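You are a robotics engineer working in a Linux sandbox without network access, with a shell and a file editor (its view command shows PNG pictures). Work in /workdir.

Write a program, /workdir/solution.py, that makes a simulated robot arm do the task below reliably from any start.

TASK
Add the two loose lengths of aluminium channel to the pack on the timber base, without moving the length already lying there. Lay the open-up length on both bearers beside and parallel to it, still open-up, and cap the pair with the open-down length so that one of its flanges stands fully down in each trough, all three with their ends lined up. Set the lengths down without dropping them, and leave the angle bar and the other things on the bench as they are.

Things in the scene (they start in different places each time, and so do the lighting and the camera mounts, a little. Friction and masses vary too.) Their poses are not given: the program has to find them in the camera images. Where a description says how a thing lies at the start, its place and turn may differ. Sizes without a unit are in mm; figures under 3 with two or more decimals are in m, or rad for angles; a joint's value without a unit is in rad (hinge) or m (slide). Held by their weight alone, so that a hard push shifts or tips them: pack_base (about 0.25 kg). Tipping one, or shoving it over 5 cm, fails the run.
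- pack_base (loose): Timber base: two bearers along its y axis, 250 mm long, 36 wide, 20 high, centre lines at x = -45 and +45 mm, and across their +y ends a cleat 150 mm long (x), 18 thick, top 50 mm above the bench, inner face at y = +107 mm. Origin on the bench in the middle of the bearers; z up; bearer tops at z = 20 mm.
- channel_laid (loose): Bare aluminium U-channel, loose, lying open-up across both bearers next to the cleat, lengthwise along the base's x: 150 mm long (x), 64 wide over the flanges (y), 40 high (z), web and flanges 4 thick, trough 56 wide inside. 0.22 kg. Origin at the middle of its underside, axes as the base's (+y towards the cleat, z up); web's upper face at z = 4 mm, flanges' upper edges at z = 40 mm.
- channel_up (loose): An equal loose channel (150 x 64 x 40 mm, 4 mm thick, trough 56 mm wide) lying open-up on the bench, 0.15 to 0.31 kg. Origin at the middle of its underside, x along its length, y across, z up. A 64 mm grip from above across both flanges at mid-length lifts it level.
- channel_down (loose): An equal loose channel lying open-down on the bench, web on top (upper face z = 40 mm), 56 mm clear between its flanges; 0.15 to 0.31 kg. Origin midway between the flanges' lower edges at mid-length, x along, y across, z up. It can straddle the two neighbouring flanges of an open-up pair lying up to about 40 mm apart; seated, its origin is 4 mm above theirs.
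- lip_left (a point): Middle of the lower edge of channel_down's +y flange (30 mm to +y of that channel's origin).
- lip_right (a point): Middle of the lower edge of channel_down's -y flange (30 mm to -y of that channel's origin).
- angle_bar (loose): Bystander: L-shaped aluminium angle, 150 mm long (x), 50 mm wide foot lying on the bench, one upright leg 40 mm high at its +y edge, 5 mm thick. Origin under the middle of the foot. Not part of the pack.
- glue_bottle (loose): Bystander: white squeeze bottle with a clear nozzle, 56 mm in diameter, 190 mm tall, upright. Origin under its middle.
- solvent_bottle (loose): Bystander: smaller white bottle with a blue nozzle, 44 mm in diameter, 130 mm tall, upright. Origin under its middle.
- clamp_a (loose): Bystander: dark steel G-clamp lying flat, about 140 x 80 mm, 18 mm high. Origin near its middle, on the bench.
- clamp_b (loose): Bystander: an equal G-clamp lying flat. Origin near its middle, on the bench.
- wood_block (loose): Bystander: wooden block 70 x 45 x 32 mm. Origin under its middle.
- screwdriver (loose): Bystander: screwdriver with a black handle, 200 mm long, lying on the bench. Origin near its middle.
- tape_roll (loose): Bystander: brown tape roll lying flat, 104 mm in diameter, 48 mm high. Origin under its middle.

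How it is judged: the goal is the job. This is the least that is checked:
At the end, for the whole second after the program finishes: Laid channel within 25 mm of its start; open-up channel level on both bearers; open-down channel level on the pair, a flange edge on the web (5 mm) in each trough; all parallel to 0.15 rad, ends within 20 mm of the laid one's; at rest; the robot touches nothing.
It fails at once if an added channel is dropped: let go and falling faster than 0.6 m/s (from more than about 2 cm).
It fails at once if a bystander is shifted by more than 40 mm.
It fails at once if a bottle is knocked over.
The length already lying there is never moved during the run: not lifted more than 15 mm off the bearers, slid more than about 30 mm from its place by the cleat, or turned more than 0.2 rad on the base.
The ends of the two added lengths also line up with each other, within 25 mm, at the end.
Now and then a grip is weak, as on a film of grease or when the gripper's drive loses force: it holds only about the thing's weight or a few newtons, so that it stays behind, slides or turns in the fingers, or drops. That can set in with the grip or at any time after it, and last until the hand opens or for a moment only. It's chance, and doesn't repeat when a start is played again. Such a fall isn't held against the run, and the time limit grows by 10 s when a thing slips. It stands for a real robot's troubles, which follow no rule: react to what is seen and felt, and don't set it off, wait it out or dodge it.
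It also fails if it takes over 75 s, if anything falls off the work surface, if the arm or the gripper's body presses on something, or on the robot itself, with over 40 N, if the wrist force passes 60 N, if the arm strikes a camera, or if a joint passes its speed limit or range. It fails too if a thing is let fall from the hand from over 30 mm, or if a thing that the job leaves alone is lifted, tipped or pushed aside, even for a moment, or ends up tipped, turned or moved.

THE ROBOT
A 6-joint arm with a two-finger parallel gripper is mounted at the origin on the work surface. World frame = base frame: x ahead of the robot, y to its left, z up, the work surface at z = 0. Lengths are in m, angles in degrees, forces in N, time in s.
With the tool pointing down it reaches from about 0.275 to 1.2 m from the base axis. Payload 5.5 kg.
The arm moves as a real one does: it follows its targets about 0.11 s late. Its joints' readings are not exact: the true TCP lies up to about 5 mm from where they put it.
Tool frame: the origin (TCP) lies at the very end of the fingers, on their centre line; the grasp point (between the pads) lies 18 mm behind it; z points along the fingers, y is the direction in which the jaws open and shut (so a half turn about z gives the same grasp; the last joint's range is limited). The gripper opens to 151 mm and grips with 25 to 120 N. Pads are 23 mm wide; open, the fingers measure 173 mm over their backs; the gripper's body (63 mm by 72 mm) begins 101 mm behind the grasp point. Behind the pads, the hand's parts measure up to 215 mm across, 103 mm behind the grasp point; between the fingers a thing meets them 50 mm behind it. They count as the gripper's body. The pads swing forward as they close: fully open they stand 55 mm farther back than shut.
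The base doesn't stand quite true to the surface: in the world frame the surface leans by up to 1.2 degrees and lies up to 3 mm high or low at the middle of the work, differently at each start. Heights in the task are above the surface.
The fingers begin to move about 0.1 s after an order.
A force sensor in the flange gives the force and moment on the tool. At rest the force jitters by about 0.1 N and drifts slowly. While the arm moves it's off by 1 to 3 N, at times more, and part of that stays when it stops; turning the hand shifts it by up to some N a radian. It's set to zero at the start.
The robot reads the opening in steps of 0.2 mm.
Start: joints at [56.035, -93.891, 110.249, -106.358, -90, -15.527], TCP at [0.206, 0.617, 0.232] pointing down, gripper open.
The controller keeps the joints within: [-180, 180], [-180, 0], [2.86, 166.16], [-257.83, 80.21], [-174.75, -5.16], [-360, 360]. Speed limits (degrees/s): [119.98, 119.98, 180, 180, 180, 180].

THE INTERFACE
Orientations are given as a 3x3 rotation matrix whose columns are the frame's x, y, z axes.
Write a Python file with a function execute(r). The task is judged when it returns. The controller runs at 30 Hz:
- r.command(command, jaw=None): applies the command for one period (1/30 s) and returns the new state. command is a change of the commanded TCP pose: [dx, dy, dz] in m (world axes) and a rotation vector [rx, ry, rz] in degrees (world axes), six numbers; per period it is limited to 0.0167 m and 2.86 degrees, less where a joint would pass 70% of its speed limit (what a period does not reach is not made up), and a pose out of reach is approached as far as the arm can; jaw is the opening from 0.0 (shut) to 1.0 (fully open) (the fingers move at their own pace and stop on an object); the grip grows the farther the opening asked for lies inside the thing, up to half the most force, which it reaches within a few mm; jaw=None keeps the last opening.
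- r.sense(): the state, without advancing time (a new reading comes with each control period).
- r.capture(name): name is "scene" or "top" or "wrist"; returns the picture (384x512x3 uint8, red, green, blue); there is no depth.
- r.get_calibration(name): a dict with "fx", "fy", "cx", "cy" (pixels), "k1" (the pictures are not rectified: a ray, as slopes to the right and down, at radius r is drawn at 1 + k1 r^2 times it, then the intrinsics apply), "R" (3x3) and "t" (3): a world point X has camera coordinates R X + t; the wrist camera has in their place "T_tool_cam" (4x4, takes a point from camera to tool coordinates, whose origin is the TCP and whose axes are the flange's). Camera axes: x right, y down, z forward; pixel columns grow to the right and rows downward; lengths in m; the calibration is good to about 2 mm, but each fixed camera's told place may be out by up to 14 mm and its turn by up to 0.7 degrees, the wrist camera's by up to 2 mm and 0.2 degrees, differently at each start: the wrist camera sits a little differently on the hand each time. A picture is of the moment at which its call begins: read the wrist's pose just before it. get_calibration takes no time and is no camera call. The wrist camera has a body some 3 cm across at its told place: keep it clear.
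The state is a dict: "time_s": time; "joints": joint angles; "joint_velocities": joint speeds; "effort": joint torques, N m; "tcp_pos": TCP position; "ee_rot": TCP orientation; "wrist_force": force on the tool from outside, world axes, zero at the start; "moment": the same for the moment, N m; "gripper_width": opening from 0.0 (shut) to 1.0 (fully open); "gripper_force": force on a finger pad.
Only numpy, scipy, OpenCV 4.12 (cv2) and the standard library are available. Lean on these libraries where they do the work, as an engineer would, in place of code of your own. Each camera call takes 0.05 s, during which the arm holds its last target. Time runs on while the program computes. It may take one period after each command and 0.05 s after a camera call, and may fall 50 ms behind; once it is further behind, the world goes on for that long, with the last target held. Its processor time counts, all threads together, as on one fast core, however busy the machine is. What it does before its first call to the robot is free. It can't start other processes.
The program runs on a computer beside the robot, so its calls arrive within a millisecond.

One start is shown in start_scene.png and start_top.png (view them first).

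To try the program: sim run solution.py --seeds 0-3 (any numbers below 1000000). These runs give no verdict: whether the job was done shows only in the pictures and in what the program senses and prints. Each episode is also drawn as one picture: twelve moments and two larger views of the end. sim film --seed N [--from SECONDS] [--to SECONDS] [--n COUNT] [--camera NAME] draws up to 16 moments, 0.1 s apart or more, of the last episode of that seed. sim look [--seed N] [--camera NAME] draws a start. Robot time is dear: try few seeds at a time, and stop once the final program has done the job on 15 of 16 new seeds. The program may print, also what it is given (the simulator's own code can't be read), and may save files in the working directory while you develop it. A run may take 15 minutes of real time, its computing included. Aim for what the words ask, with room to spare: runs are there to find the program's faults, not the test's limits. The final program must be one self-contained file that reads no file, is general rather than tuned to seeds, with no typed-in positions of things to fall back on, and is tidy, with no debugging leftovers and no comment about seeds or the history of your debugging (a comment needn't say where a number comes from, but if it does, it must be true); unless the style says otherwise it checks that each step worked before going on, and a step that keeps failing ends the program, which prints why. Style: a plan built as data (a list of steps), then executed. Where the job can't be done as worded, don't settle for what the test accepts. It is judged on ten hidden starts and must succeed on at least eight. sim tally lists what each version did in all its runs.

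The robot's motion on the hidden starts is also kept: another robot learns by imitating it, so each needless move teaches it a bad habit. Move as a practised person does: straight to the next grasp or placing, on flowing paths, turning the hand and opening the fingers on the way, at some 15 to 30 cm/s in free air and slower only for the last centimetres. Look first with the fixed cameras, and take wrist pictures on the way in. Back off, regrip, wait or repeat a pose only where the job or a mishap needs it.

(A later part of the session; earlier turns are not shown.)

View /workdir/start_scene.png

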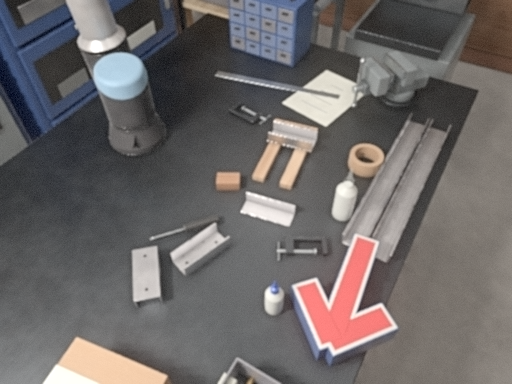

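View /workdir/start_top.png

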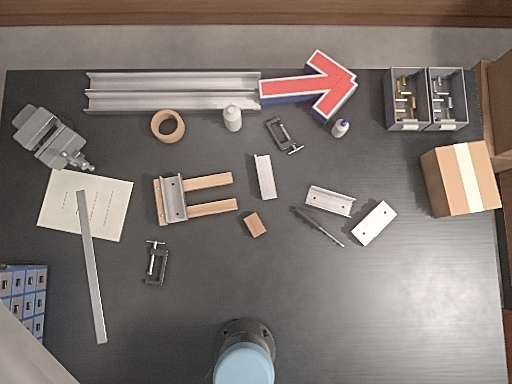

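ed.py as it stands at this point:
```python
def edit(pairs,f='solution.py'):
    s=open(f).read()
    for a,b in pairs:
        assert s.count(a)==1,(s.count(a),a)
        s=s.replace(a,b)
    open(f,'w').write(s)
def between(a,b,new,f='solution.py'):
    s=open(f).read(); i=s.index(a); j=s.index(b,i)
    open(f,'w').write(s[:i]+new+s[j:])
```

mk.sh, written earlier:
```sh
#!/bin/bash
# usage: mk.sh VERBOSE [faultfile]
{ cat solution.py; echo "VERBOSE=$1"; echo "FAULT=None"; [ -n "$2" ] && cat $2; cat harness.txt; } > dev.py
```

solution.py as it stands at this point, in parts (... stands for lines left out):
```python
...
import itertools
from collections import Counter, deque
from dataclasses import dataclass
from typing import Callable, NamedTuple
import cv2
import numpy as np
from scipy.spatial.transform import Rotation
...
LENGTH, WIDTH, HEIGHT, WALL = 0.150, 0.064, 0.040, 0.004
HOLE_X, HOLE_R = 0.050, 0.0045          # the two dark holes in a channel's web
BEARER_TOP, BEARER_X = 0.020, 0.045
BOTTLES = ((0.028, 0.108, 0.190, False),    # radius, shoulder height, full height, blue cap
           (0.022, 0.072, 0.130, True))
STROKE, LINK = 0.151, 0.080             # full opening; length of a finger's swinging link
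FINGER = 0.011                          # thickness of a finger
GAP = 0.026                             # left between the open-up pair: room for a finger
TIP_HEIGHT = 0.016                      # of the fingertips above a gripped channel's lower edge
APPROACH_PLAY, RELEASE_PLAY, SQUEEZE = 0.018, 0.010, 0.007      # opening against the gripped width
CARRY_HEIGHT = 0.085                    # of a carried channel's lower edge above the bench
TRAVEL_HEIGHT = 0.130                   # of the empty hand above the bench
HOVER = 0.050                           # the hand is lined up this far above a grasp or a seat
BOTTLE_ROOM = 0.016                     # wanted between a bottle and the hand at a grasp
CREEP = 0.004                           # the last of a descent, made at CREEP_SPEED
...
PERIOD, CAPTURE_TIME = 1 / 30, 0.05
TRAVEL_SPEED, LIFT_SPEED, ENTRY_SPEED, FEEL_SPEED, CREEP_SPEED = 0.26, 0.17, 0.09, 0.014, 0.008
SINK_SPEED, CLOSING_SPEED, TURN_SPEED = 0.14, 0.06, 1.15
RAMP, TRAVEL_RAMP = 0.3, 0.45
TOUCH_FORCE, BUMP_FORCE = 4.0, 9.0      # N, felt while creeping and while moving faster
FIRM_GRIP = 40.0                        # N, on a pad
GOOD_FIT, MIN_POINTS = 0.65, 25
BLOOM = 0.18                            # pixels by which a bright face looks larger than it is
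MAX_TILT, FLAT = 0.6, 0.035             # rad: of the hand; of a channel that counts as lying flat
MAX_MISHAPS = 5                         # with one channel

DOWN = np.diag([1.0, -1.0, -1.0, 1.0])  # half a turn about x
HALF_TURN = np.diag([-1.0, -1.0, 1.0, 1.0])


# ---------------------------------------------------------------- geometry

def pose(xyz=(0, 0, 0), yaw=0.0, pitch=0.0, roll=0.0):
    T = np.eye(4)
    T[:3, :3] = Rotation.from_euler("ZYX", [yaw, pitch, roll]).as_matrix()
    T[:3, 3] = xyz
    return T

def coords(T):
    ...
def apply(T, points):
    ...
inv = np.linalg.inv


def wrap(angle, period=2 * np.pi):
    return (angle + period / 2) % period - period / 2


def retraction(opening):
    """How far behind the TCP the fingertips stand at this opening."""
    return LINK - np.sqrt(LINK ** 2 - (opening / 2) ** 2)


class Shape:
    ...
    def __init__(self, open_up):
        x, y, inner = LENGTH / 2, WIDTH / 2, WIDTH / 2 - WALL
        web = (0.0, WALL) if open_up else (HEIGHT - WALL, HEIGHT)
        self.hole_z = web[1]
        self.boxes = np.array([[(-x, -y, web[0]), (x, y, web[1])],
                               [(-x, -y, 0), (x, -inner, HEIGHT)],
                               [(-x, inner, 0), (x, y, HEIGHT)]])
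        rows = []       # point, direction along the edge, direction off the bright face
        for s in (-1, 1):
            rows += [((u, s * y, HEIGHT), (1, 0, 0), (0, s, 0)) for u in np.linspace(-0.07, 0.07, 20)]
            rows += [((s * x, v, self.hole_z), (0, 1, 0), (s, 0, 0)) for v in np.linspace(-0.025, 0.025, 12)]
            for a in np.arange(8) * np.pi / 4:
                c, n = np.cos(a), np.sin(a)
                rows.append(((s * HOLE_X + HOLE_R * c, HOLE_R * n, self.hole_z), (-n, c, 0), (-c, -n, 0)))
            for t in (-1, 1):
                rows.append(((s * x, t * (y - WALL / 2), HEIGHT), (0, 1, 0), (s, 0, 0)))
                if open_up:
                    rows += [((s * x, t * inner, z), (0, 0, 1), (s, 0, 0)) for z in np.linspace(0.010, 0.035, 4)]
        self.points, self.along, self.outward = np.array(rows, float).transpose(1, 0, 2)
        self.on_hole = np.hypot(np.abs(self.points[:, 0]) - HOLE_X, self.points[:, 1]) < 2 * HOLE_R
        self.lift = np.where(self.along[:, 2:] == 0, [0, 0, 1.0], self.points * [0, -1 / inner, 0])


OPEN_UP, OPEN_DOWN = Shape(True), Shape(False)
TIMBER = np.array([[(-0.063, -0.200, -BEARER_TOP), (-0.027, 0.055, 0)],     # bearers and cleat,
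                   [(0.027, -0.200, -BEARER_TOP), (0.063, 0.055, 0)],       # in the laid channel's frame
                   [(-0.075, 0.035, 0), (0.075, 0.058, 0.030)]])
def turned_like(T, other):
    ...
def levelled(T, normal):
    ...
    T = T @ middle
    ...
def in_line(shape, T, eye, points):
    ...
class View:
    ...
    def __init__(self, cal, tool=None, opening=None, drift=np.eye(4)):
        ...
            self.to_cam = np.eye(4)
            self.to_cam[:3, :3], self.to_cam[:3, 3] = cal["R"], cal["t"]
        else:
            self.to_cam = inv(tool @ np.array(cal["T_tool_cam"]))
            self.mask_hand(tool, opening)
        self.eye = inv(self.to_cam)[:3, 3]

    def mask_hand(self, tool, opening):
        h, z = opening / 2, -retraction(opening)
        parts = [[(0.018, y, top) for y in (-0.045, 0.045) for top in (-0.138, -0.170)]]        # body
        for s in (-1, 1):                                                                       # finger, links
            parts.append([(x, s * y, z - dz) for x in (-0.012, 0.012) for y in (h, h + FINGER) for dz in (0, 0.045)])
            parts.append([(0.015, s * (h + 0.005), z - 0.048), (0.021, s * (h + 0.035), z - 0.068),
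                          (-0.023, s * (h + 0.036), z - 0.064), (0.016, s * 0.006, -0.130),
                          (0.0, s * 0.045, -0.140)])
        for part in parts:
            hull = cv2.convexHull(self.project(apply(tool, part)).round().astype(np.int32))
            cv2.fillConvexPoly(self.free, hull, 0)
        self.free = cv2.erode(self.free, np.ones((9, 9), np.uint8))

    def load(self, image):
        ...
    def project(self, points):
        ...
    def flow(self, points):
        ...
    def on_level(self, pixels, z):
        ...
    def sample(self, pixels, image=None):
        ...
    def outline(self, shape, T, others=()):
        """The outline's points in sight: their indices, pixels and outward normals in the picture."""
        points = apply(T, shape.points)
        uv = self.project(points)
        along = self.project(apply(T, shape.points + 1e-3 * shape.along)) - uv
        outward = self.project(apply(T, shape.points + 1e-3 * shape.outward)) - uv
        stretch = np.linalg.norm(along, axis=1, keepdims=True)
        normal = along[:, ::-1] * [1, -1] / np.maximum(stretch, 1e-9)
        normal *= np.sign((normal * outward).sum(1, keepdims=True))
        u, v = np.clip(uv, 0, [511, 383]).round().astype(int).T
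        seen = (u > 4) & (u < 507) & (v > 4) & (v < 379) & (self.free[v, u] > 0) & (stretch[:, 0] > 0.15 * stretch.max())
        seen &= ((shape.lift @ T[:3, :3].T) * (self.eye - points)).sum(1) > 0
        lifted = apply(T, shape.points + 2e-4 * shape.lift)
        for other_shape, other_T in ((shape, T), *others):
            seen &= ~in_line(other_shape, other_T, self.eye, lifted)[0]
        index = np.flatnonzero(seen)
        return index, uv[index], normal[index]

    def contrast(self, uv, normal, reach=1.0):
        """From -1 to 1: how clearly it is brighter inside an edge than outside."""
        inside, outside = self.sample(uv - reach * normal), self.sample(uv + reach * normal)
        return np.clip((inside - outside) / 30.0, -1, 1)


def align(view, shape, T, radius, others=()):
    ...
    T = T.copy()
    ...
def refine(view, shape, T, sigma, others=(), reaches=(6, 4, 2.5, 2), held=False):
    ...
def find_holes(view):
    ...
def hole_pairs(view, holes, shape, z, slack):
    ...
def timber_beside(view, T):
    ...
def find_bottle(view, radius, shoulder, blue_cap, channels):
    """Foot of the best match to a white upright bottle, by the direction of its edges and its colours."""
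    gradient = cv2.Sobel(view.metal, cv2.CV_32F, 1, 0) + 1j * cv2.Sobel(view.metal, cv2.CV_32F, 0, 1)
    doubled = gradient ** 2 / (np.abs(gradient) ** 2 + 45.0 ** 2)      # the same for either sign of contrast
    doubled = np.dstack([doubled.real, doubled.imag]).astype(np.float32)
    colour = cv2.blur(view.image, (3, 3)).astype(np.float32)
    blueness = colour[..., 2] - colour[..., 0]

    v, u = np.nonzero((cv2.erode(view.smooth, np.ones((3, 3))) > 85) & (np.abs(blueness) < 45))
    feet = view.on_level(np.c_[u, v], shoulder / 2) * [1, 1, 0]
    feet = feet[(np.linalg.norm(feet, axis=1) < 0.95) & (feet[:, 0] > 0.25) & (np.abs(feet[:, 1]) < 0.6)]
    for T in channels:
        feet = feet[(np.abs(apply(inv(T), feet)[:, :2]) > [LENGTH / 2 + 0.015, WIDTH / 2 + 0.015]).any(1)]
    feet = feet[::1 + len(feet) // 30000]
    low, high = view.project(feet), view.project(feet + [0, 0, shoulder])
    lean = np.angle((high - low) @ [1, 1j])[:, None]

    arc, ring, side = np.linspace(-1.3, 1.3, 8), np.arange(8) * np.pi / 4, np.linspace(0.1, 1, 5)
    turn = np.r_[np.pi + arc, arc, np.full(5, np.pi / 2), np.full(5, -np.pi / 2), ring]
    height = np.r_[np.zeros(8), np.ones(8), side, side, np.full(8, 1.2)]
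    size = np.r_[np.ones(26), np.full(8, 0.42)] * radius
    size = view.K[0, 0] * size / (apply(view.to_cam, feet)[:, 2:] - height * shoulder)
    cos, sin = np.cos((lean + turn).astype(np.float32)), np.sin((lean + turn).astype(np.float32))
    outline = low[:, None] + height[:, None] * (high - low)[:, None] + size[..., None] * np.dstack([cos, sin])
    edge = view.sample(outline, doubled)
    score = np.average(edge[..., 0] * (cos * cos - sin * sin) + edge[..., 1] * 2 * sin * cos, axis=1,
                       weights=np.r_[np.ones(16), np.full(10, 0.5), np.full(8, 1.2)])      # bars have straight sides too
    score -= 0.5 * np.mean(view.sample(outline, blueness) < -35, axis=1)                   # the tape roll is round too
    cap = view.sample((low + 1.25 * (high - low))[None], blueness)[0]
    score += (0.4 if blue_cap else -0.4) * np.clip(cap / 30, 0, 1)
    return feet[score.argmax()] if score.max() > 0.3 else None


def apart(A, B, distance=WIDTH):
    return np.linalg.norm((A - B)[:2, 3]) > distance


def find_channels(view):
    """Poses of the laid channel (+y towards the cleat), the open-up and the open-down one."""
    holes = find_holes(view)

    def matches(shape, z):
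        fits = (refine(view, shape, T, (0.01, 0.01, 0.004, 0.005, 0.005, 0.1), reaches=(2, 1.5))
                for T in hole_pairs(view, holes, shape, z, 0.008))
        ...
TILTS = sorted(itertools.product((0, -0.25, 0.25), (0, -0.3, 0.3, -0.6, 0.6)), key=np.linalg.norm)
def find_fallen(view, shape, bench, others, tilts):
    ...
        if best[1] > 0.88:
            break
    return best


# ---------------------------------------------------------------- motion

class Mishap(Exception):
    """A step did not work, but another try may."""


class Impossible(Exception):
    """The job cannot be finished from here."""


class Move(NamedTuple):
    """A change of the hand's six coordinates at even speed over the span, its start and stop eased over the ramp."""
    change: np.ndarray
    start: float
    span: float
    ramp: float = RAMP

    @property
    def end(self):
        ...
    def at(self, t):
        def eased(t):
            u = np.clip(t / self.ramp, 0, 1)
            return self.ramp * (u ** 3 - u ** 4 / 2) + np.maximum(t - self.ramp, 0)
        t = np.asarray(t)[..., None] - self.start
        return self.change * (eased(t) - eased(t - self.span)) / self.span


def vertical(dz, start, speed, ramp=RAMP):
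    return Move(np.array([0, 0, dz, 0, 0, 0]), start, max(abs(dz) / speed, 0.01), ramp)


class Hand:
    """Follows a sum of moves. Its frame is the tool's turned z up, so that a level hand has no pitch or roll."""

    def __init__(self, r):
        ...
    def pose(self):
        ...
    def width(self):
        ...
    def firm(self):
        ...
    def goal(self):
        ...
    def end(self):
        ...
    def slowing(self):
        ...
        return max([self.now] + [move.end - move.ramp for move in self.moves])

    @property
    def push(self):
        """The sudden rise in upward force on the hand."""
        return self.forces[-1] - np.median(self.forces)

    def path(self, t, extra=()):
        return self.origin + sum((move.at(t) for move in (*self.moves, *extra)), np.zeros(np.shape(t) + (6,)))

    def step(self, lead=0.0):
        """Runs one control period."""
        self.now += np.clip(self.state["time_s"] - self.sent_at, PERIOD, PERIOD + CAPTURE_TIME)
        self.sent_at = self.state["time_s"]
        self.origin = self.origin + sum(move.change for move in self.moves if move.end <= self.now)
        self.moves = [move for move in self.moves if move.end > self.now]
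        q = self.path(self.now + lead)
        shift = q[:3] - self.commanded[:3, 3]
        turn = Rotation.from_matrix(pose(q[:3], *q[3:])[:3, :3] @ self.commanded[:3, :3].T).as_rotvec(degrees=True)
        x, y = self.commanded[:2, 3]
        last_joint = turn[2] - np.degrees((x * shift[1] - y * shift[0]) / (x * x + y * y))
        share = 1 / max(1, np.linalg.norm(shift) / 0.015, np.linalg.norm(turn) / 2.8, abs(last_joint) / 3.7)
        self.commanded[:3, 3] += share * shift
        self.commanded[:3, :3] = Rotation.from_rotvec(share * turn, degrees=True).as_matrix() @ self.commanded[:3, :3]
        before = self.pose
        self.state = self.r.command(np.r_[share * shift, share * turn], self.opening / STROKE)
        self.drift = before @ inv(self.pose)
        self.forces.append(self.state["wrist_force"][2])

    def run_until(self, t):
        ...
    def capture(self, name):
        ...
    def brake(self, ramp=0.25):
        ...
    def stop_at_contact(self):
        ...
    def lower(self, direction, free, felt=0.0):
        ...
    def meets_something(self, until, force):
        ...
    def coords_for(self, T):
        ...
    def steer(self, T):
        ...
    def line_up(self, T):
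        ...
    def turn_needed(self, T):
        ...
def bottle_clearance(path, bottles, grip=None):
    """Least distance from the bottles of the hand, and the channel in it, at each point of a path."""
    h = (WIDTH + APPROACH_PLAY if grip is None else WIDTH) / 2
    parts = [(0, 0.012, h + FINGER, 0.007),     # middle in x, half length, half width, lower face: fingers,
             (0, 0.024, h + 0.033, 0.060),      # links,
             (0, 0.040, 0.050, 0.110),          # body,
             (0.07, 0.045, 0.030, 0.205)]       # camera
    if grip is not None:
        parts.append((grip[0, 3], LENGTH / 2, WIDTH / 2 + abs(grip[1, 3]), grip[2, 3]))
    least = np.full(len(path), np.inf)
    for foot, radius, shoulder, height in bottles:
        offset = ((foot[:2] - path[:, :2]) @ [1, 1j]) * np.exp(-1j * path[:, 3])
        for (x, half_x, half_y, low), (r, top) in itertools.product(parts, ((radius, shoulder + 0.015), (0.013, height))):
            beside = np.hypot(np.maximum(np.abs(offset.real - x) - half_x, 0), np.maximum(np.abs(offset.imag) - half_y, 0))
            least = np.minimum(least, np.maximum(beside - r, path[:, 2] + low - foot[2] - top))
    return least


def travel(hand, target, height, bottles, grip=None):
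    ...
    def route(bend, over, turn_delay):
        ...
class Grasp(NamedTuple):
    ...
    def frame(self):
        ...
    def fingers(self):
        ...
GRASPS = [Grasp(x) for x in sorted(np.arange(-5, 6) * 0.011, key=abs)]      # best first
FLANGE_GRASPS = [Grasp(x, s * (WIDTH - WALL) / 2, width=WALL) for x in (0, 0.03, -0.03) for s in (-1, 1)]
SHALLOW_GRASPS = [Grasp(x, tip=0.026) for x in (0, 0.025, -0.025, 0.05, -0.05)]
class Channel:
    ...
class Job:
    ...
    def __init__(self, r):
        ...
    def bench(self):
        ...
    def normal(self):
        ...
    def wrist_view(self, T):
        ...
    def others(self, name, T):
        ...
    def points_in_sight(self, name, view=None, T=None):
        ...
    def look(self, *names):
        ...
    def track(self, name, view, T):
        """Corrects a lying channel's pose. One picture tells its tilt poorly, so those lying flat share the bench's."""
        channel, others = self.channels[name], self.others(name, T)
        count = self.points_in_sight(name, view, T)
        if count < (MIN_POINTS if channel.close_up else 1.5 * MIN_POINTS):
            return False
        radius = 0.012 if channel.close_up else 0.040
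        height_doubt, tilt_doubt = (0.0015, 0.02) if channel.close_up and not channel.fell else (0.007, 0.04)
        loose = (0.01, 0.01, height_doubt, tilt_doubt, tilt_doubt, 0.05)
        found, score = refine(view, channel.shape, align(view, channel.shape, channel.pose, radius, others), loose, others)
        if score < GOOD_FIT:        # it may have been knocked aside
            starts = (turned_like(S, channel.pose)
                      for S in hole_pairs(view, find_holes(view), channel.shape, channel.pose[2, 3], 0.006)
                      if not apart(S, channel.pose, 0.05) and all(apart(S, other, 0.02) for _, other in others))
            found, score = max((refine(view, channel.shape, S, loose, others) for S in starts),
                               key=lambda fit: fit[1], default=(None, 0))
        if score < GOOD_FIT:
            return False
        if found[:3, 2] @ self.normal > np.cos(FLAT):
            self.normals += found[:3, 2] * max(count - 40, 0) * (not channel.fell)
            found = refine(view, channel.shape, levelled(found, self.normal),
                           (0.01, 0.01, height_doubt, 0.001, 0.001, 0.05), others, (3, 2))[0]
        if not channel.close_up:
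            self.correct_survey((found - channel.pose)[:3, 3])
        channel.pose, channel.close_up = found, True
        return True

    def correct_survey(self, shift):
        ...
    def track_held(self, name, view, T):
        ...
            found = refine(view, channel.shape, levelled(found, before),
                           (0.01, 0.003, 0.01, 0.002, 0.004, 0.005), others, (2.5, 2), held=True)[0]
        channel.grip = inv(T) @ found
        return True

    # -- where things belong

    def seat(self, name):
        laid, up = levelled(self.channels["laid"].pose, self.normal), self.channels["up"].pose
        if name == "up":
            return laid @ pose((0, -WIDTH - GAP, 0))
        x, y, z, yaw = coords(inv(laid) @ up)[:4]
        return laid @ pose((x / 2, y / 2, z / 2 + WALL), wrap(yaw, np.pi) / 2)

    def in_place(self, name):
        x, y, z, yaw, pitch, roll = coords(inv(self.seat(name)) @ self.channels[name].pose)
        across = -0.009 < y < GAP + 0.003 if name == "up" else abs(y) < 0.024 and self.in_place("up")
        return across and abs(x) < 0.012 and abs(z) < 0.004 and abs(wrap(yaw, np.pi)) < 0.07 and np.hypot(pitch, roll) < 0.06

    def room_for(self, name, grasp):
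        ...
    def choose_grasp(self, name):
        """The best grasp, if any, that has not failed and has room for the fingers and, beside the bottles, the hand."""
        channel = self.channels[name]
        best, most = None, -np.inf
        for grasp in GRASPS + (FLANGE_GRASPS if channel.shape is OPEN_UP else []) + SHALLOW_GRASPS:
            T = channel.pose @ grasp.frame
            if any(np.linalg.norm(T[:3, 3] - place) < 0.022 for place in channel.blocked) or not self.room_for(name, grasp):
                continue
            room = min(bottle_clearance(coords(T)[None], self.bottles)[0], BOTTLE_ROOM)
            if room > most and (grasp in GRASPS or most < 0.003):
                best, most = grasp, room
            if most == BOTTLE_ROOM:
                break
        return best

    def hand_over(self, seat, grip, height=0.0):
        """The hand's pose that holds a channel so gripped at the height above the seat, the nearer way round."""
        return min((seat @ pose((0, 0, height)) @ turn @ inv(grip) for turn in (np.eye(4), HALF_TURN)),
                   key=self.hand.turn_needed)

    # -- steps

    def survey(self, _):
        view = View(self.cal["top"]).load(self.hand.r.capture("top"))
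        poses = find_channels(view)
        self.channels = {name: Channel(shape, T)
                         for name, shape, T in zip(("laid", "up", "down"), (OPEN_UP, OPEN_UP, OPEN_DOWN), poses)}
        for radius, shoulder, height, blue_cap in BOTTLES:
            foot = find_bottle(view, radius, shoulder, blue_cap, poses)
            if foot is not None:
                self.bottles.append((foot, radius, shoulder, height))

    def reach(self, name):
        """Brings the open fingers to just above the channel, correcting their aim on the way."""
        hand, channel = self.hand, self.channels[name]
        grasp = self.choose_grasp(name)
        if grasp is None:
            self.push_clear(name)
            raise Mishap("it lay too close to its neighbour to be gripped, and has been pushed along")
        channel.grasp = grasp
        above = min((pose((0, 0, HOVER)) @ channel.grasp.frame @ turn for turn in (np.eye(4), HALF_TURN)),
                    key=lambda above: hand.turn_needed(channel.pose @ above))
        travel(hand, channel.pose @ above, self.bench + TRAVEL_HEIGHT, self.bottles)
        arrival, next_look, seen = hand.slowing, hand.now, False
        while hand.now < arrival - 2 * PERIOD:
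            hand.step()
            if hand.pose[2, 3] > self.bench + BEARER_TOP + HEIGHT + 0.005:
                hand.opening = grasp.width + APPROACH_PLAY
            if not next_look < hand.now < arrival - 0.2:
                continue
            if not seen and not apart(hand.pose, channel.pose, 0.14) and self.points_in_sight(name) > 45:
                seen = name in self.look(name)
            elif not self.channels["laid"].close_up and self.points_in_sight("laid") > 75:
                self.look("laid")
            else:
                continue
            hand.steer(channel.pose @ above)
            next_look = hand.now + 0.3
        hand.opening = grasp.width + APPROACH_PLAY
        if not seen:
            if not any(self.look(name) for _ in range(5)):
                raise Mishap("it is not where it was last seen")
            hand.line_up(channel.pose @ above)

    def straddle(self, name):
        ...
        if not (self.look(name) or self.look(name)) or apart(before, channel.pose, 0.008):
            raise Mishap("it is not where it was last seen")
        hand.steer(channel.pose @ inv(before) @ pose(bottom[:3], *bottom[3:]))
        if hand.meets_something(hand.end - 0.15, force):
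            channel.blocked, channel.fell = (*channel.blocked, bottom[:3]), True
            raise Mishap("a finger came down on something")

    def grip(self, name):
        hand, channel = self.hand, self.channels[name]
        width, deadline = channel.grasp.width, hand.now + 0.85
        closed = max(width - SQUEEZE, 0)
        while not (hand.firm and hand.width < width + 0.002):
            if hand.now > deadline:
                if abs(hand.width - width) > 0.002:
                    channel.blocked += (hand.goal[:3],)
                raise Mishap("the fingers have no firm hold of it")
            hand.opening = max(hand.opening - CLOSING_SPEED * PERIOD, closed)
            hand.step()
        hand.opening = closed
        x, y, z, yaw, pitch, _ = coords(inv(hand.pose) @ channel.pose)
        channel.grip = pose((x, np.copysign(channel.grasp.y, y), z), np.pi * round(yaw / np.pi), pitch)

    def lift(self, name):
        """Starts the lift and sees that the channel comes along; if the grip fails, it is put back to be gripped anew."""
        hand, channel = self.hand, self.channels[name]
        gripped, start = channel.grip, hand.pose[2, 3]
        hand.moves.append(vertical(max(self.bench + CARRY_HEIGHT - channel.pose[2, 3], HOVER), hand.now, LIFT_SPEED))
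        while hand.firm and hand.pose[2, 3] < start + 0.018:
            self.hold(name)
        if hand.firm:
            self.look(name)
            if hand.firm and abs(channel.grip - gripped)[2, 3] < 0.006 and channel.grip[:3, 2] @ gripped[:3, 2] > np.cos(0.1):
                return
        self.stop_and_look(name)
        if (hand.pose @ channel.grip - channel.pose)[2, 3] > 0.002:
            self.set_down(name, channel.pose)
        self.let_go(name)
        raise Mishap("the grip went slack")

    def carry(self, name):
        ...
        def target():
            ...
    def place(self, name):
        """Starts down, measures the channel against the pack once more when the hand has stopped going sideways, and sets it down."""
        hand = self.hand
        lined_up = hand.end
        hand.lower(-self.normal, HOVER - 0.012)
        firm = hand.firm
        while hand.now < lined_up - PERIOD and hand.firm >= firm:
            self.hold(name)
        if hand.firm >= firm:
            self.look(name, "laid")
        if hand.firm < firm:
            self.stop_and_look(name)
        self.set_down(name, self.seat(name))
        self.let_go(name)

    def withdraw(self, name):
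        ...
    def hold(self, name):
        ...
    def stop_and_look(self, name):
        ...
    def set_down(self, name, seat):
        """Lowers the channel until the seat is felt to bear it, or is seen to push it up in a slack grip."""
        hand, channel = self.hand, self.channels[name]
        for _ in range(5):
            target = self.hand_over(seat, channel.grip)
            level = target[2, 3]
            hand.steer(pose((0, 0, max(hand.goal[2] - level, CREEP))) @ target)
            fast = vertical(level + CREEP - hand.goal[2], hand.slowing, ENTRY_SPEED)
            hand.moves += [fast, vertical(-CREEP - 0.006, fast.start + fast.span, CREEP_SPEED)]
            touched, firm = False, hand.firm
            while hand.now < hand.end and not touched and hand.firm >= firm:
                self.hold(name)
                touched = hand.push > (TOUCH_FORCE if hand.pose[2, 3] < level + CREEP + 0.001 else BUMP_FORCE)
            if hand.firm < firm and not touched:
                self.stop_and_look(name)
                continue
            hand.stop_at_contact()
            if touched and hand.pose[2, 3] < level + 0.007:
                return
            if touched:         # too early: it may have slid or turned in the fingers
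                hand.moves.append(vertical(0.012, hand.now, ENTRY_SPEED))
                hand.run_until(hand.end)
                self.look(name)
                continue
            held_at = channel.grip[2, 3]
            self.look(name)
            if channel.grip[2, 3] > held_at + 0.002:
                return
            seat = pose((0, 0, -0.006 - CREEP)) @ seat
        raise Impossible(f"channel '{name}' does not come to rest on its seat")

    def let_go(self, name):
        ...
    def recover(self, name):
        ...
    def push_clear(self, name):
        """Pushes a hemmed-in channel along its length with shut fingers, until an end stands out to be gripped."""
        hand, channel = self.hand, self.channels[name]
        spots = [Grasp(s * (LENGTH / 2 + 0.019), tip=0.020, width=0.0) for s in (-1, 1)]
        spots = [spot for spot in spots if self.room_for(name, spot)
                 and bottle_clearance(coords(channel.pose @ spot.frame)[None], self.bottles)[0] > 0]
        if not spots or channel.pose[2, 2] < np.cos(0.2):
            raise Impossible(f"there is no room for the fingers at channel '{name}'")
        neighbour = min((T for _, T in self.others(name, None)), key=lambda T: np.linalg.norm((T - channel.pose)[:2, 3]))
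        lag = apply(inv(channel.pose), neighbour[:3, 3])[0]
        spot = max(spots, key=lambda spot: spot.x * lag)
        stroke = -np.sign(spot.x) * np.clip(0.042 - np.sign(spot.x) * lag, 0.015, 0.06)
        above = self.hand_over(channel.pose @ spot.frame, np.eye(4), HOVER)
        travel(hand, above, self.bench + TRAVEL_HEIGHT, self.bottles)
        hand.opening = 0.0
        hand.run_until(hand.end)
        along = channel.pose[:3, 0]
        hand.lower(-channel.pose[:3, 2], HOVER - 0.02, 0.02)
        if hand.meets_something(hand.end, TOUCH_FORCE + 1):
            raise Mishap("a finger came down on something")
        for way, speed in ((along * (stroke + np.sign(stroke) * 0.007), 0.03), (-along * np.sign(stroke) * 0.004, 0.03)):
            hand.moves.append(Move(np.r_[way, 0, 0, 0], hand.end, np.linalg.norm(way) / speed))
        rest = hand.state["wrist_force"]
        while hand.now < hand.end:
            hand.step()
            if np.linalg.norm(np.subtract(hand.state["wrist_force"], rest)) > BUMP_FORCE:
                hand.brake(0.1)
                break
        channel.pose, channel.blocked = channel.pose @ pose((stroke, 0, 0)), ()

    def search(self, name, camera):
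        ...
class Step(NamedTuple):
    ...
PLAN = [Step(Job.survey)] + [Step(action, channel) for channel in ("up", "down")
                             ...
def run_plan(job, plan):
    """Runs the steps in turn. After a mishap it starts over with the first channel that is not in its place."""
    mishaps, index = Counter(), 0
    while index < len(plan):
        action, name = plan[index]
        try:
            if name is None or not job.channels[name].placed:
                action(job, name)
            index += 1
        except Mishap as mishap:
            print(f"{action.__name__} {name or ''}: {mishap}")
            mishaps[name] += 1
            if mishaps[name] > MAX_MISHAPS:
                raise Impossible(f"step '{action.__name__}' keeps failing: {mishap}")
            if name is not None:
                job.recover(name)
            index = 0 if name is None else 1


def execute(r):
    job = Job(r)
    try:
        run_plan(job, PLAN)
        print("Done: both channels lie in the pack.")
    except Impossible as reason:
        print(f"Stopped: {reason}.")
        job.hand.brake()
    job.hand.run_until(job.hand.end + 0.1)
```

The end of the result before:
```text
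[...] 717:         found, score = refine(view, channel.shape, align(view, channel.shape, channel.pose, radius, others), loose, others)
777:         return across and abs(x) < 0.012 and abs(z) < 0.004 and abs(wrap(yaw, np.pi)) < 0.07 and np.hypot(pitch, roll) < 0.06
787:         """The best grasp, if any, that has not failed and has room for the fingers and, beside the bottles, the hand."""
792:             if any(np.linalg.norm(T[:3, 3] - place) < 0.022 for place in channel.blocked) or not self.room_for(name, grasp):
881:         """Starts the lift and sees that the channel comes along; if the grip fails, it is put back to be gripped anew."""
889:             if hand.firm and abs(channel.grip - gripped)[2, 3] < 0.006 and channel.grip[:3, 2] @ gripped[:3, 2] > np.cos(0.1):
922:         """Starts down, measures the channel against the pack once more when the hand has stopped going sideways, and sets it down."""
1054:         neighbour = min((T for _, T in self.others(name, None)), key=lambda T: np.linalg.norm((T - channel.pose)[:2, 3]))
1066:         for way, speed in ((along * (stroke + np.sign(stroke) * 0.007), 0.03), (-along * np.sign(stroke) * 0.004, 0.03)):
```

```bash
cd /workdir; python3 - <<'E'
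from ed import *
s=open('solution.py').read().replace("shape.lift","shape.facing").replace("        self.lift = np.where","        self.facing = np.where").replace("lifted = apply(T, shape.points + 2e-4","just_off = apply(T, shape.points + 2e-4").replace("self.eye, lifted)","self.eye, just_off)")
open('solution.py','w').write(s)
edit([
("        self.facing = np.where","        # the normal of each point's bright face: up, or into the trough\n        self.facing = np.where"),
("""        seen = (u > 4) & (u < 507) & (v > 4) & (v < 379) & (self.free[v, u] > 0) & (stretch[:, 0] > 0.15 * stretch.max())
""","""        seen = (u > 4) & (u < 507) & (v > 4) & (v < 379) & (self.free[v, u] > 0)
        seen &= stretch[:, 0] > 0.15 * stretch.max()        # not end-on
"""),
("""    def mask_hand(self, tool, opening):
""","""    def mask_hand(self, tool, opening):
        \"\"\"Marks the part of the picture that the gripper fills.\"\"\"
"""),
("""    arc, ring, side = np""","""    # Points round the foot, round the shoulder, up both sides and round the cap.
    arc, ring, side = np"""),
("np.full(8, 1.2)])      # bars have straight sides too","np.full(8, 1.2)])    # bars have straight sides too"),
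("axis=1)                   # the tape roll","axis=1)                 # the tape roll"),
("""        for (x, half_x, half_y, low), (r, top) in itertools.product(parts, ((radius, shoulder + 0.015), (0.013, height))):
            beside = np.hypot(np.maximum(np.abs(offset.real - x) - half_x, 0), np.maximum(np.abs(offset.imag) - half_y, 0))
""","""        body_and_nozzle = (radius, shoulder + 0.015), (0.013, height)
        for (x, half_x, half_y, low), (r, top) in itertools.product(parts, body_and_nozzle):
            beside = np.hypot(np.maximum(np.abs(offset.real - x) - half_x, 0),
                              np.maximum(np.abs(offset.imag) - half_y, 0))
"""),
("""        found, score = refine(view, channel.shape, align(view, channel.shape, channel.pose, radius, others), loose, others)
""","""        found = align(view, channel.shape, channel.pose, radius, others)
        found, score = refine(view, channel.shape, found, loose, others)
"""),
("""        return across and abs(x) < 0.012 and abs(z) < 0.004 and abs(wrap(yaw, np.pi)) < 0.07 and np.hypot(pitch, roll) < 0.06
""","""        return (across and abs(x) < 0.012 and abs(z) < 0.004
                and abs(wrap(yaw, np.pi)) < 0.07 and np.hypot(pitch, roll) < 0.06)

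    def describe_pack(self):
        up, down = (coords(inv(self.channels["laid"].pose) @ self.channels[name].pose) for name in ("up", "down"))
        askew = np.degrees(np.abs(wrap(np.array([up[3], down[3]]), np.pi)).max())
        return (f"the pair is {1e3 * (-up[1] - WIDTH):.0f} mm apart, the cap {1e3 * down[2]:.0f} mm above it, "
                f"ends within {1e3 * np.ptp([0, up[0], down[0]]):.0f} mm, parallel to {askew:.1f} degrees")
"""),
("The best grasp, if any, that has not failed and has room for the fingers and, beside the bottles, the hand.","The best grasp, if any, that has not failed, has room for the fingers and keeps the hand off the bottles."),
("""            if any(np.linalg.norm(T[:3, 3] - place) < 0.022 for place in channel.blocked) or not self.room_for(name, grasp):
""","""            failed = any(np.linalg.norm(T[:3, 3] - place) < 0.022 for place in channel.blocked)
            if failed or not self.room_for(name, grasp):
"""),
("Starts the lift and sees that the channel comes along; if the grip fails, it is put back to be gripped anew.","Starts the lift and sees that the channel comes along; if the grip fails, it is put back."),
("""            if hand.firm and abs(channel.grip - gripped)[2, 3] < 0.006 and channel.grip[:3, 2] @ gripped[:3, 2] > np.cos(0.1):
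""","""            slid, turned = abs(channel.grip - gripped)[2, 3] > 0.006, channel.grip[:3, 2] @ gripped[:3, 2] < np.cos(0.1)
            if hand.firm and not (slid or turned):
"""),
("Starts down, measures the channel against the pack once more when the hand has stopped going sideways, and sets it down.","Starts down, takes a last picture once the sideways motion has ended, and sets the channel in its seat."),
("""        firm = hand.firm
        while hand.now < lined_up - PERIOD and hand.firm >= firm:
            self.hold(name)
        if hand.firm >= firm:
            self.look(name, "laid")
        if hand.firm < firm:
""","""        was_firm = hand.firm
        while hand.now < lined_up - PERIOD and not hand.slackened(was_firm):
            self.hold(name)
        if not hand.slackened(was_firm):
            self.look(name, "laid")
        if hand.slackened(was_firm):
"""),
("""            touched, firm = False, hand.firm
            while hand.now < hand.end and not touched and hand.firm >= firm:
""","""            touched, was_firm = False, hand.firm
            while hand.now < hand.end and not touched and not hand.slackened(was_firm):
"""),
("            if hand.firm < firm and not touched:","            if hand.slackened(was_firm) and not touched:"),
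("""    def path(self, t, extra""","""    def slackened(self, was_firm):
        return was_firm and not self.firm

    def path(self, t, extra"""),
("""        neighbour = min((T for _, T in self.others(name, None)), key=lambda T: np.linalg.norm((T - channel.pose)[:2, 3]))
        lag = apply(inv(channel.pose), neighbour[:3, 3])[0]
        spot = max(spots, key=lambda spot: spot.x * lag)
        stroke = -np.sign(spot.x) * np.clip(0.042 - np.sign(spot.x) * lag, 0.015, 0.06)
""","""        neighbour = min((apply(inv(channel.pose), T[:3, 3]) for _, T in self.others(name, None)), key=np.linalg.norm)
        spot = max(spots, key=lambda spot: spot.x * neighbour[0])
        stroke = np.clip(0.042 - np.sign(spot.x) * neighbour[0], 0.015, 0.06)
        along = -np.sign(spot.x) * channel.pose[:3, 0]
"""),
("        along = channel.pose[:3, 0]\n",""),
("""        for way, speed in ((along * (stroke + np.sign(stroke) * 0.007), 0.03), (-along * np.sign(stroke) * 0.004, 0.03)):
            hand.moves.append(Move(np.r_[way, 0, 0, 0], hand.end, np.linalg.norm(way) / speed))
""","""        for distance in (stroke + 0.007, -0.004):       # across the gap to its end, along, and off it again
            hand.moves.append(Move(np.r_[distance * along, 0, 0, 0], hand.end, abs(distance) / 0.03))
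"""),
("channel.pose @ pose((stroke, 0, 0)), ()","pose(stroke * along) @ channel.pose, ()"),
("""        arrival, next_look, seen = hand.slowing, hand.now, False
""","""        hand.opening = grasp.width + APPROACH_PLAY
        arrival, next_look, seen = hand.slowing, hand.now, False
"""),
("""            if hand.pose[2, 3] > self.bench + BEARER_TOP + HEIGHT + 0.005:
                hand.opening = grasp.width + APPROACH_PLAY
""",""),
("""            next_look = hand.now + 0.3
        hand.opening = grasp.width + APPROACH_PLAY
""","""            next_look = hand.now + 0.3
"""),
("channel.grasp.frame @ turn for","grasp.frame @ turn for"),
("""    def grip(self, name):
""","""    def grip(self, name):
        \"\"\"Closes gently until the pads press firmly at the width expected.\"\"\"
"""),
("""    def survey(self, _):
""","""    def survey(self, _):
        \"\"\"Finds the three channels and the bottles with the overhead camera.\"\"\"
"""),
("""    def seat(self, name):
""","""    def seat(self, name):
        \"\"\"Where a channel belongs: the open-up one beside the laid one, the cap midway on the two.\"\"\"
"""),
('''        """Runs one control period."""''','''        """Runs one control period. The step is kept inside the controller's limits, and what it lacks is made up."""'''),
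('''print("Done: both channels lie in the pack.")''','''print(f"Done: {job.describe_pack()}.")'''),
("def vertical(dz, start, speed, ramp=RAMP):\n    return Move(np.array([0, 0, dz, 0, 0, 0]), start, max(abs(dz) / speed, 0.01), ramp)","def vertical(dz, start, speed):\n    return Move(np.array([0, 0, dz, 0, 0, 0]), start, max(abs(dz) / speed, 0.01))"),
("def contrast(self, uv, normal, reach=1.0)","def contrast(self, uv, normal, reach)"),
("def apart(A, B, distance=WIDTH):\n    return np.linalg.norm((A - B)[:2, 3]) > distance\n\n\n",""),
("def retraction(",'def apart(A, B, distance=WIDTH):\n    """Whether two poses are more than the distance apart, seen from above."""\n    return np.linalg.norm((A - B)[:2, 3]) > distance\n\n\ndef retraction('),
('''class Mishap(Exception):
    """A step did not work, but another try may."""


class Impossible(Exception):
    """The job cannot be finished from here."""


''',''),
('''# ---------------------------------------------------------------- geometry
''','''class Mishap(Exception):
    """A step did not work, but another try may."""


class Impossible(Exception):
    """The job cannot be finished from here."""


# ---------------------------------------------------------------- geometry
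'''),
("""            print(f"{action.__name__} {name or ''}: {mishap}")""","""            print(f"Step '{action.__name__}'{f' ({name})' if name else ''}: {mishap}.")"""),
("""            if mishaps[name] > MAX_MISHAPS:""","""            if mishaps[name] > MAX_MISHAPS:"""),
("""            index = 0 if name is None else 1
""","""            index = 0 if name is None else 1        # the survey is made only once
"""),
])
E
awk 'length>120{print NR": "$0}' solution.py; python3 -m pyflakes solution.py 2>/dev/null; python3 t6.py | wc -l; ./mk.sh 0; for s in 55 50 81; do sim run dev.py --seeds $s; done
```

```text
27
seed 55: ran (24.66 s, 0.12 s of it while the program computed)
  peaks (forces smoothed over 0.04 s; joint_speed as a share of its limit): {'wrist_N': 10.32, 'joint_speed': 0.34}
  printed:
       contact 9.59 dF 7.8 above plan 1.6
    Step 'lift' (down): it slipped out of the fingers.
       16.24 track_held down False 0 0.00 [-55.1  -0.   -9.8   0.    0.    0. ] hand [618.1 -14.3  36.2 -93.8]
       17.59 track_held down True 0 0.65 [-47.4  -6.3 -42.3  -0.1 -15.    0. ] hand [612.1 169.3  91.7 -50.7]
       18.88 track_held down False 0 0.00 [-47.4  -6.3 -42.3  -0.1 -15.    0. ] hand [608.1 367.   91.9  -5.9]
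       contact 20.54 dF 0.1 above plan -6.1
       21.09 track_held down False 0 0.00 [-47.4  -6.3 -42.3  -0.1 -15.    0. ] hand [606.9 366.3  44.4  -5.8]
       contact 22.23 dF 4.9 above plan -3.0
       22.84 track down False 61 0.42 [549.7 365.2   9.5  -5.7   0.4  -0.6] hand [606.8 366.3  63.1  -5.8]
       22.84 track up True 50 0.70 [546.6 323.   19.9 171.6  -0.4   0.7] hand [606.8 366.3  63.1  -5.8]
       22.84 track laid True 46 0.72 [554.2 408.9  18.6  -5.3   0.4  -0.6] hand [606.8 366.3  63.1  -5.8]
       22.93 track down False 67 0.45 [549.7 365.2   9.5  -5.7   0.4  -0.6] hand [607.2 366.4  77.9  -5.8]
       22.93 track laid True 56 0.68 [554.5 408.8  19.3  -5.5   0.4  -0.6] hand [607.2 366.4  77.9  -5.8]
       23.01 track down True 76 0.69 [547.4 370.2  10.8  -5.9   2.5  -0.6] hand [607.1 366.4  91.5  -5.8]
       23.01 track up True 66 0.68 [546.5 322.8  19.8 171.7  -0.3   0.7] hand [607.1 366.4  91.5  -5.8]
       23.01 track laid True 60 0.77 [555.1 408.8  19.6  -5.5   0.4  -0.6] hand [607.1 366.4  91.5  -5.8]
    Step 'withdraw' (down): it does not lie as it should.
       23.29 track laid True 67 0.75 [555.  409.1  19.2  -5.7   0.3  -0.6] hand [607.5 366.5 127.5  -5.8]
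    Done: the pair is 25 mm apart, the cap 3 mm above it, ends within 8 mm, parallel to 0.2 degrees.
     rel up [ -0.7 -89.4  -1.1 180.   -0.   -0. ]
     rel down [  7.2 -37.9   3.3   0.2   0.    0. ]
     bottles 2 hand clearance 10 residual [-0.2 -0.1 -0.1 -0.   0.  -0. ]
      data/run025.pk
seed 55 drawn, picture: /workdir/pics/film_26_55.png
1 run
seed 50: ran (17.67 s, 0.13 s of it while the program computed)
  peaks (forces smoothed over 0.04 s; joint_speed as a share of its limit): {'wrist_N': 12.85, 'joint_speed': 0.54}
  printed:
       contact 8.55 dF 8.0 above plan 1.4
       contact 15.22 dF 8.1 above plan 0.2
    Done: the pair is 26 mm apart, the cap 4 mm above it, ends within 1 mm, parallel to 0.1 degrees.
     rel up [  0.5 -89.8  -0.8   0.    0.   -0. ]
     rel down [  0.5 -45.    4.2  -0.1   0.   -0. ]
     bottles 2 hand clearance 66 residual [ 0.2  0.1  0.  -0.  -0.   0. ]
      data/run026.pk
seed 50 drawn, picture: /workdir/pics/film_27_50.png
1 run
seed 81: ran (16.53 s, 0.17 s of it while the program computed)
  peaks (forces smoothed over 0.04 s; joint_speed as a share of its limit): {'wrist_N': 11.21, 'joint_speed': 0.4}
  printed:
       contact 7.28 dF 10.2 above plan 1.4
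       contact 14.12 dF 6.3 above plan 3.5
    Done: the pair is 27 mm apart, the cap 6 mm above it, ends within 2 mm, parallel to 0.4 degrees.
     rel up [   0.5  -90.6    0.2 -179.9   -0.     0. ]
     rel down [   2.1  -45.8    5.8 -179.6   -0.    -0. ]
     bottles 2 hand clearance 20 residual [-0.2 -0.   0.  -0.   0.   0. ]
      data/run027.pk
seed 81 drawn, picture: /workdir/pics/film_28_81.png
1 run
```

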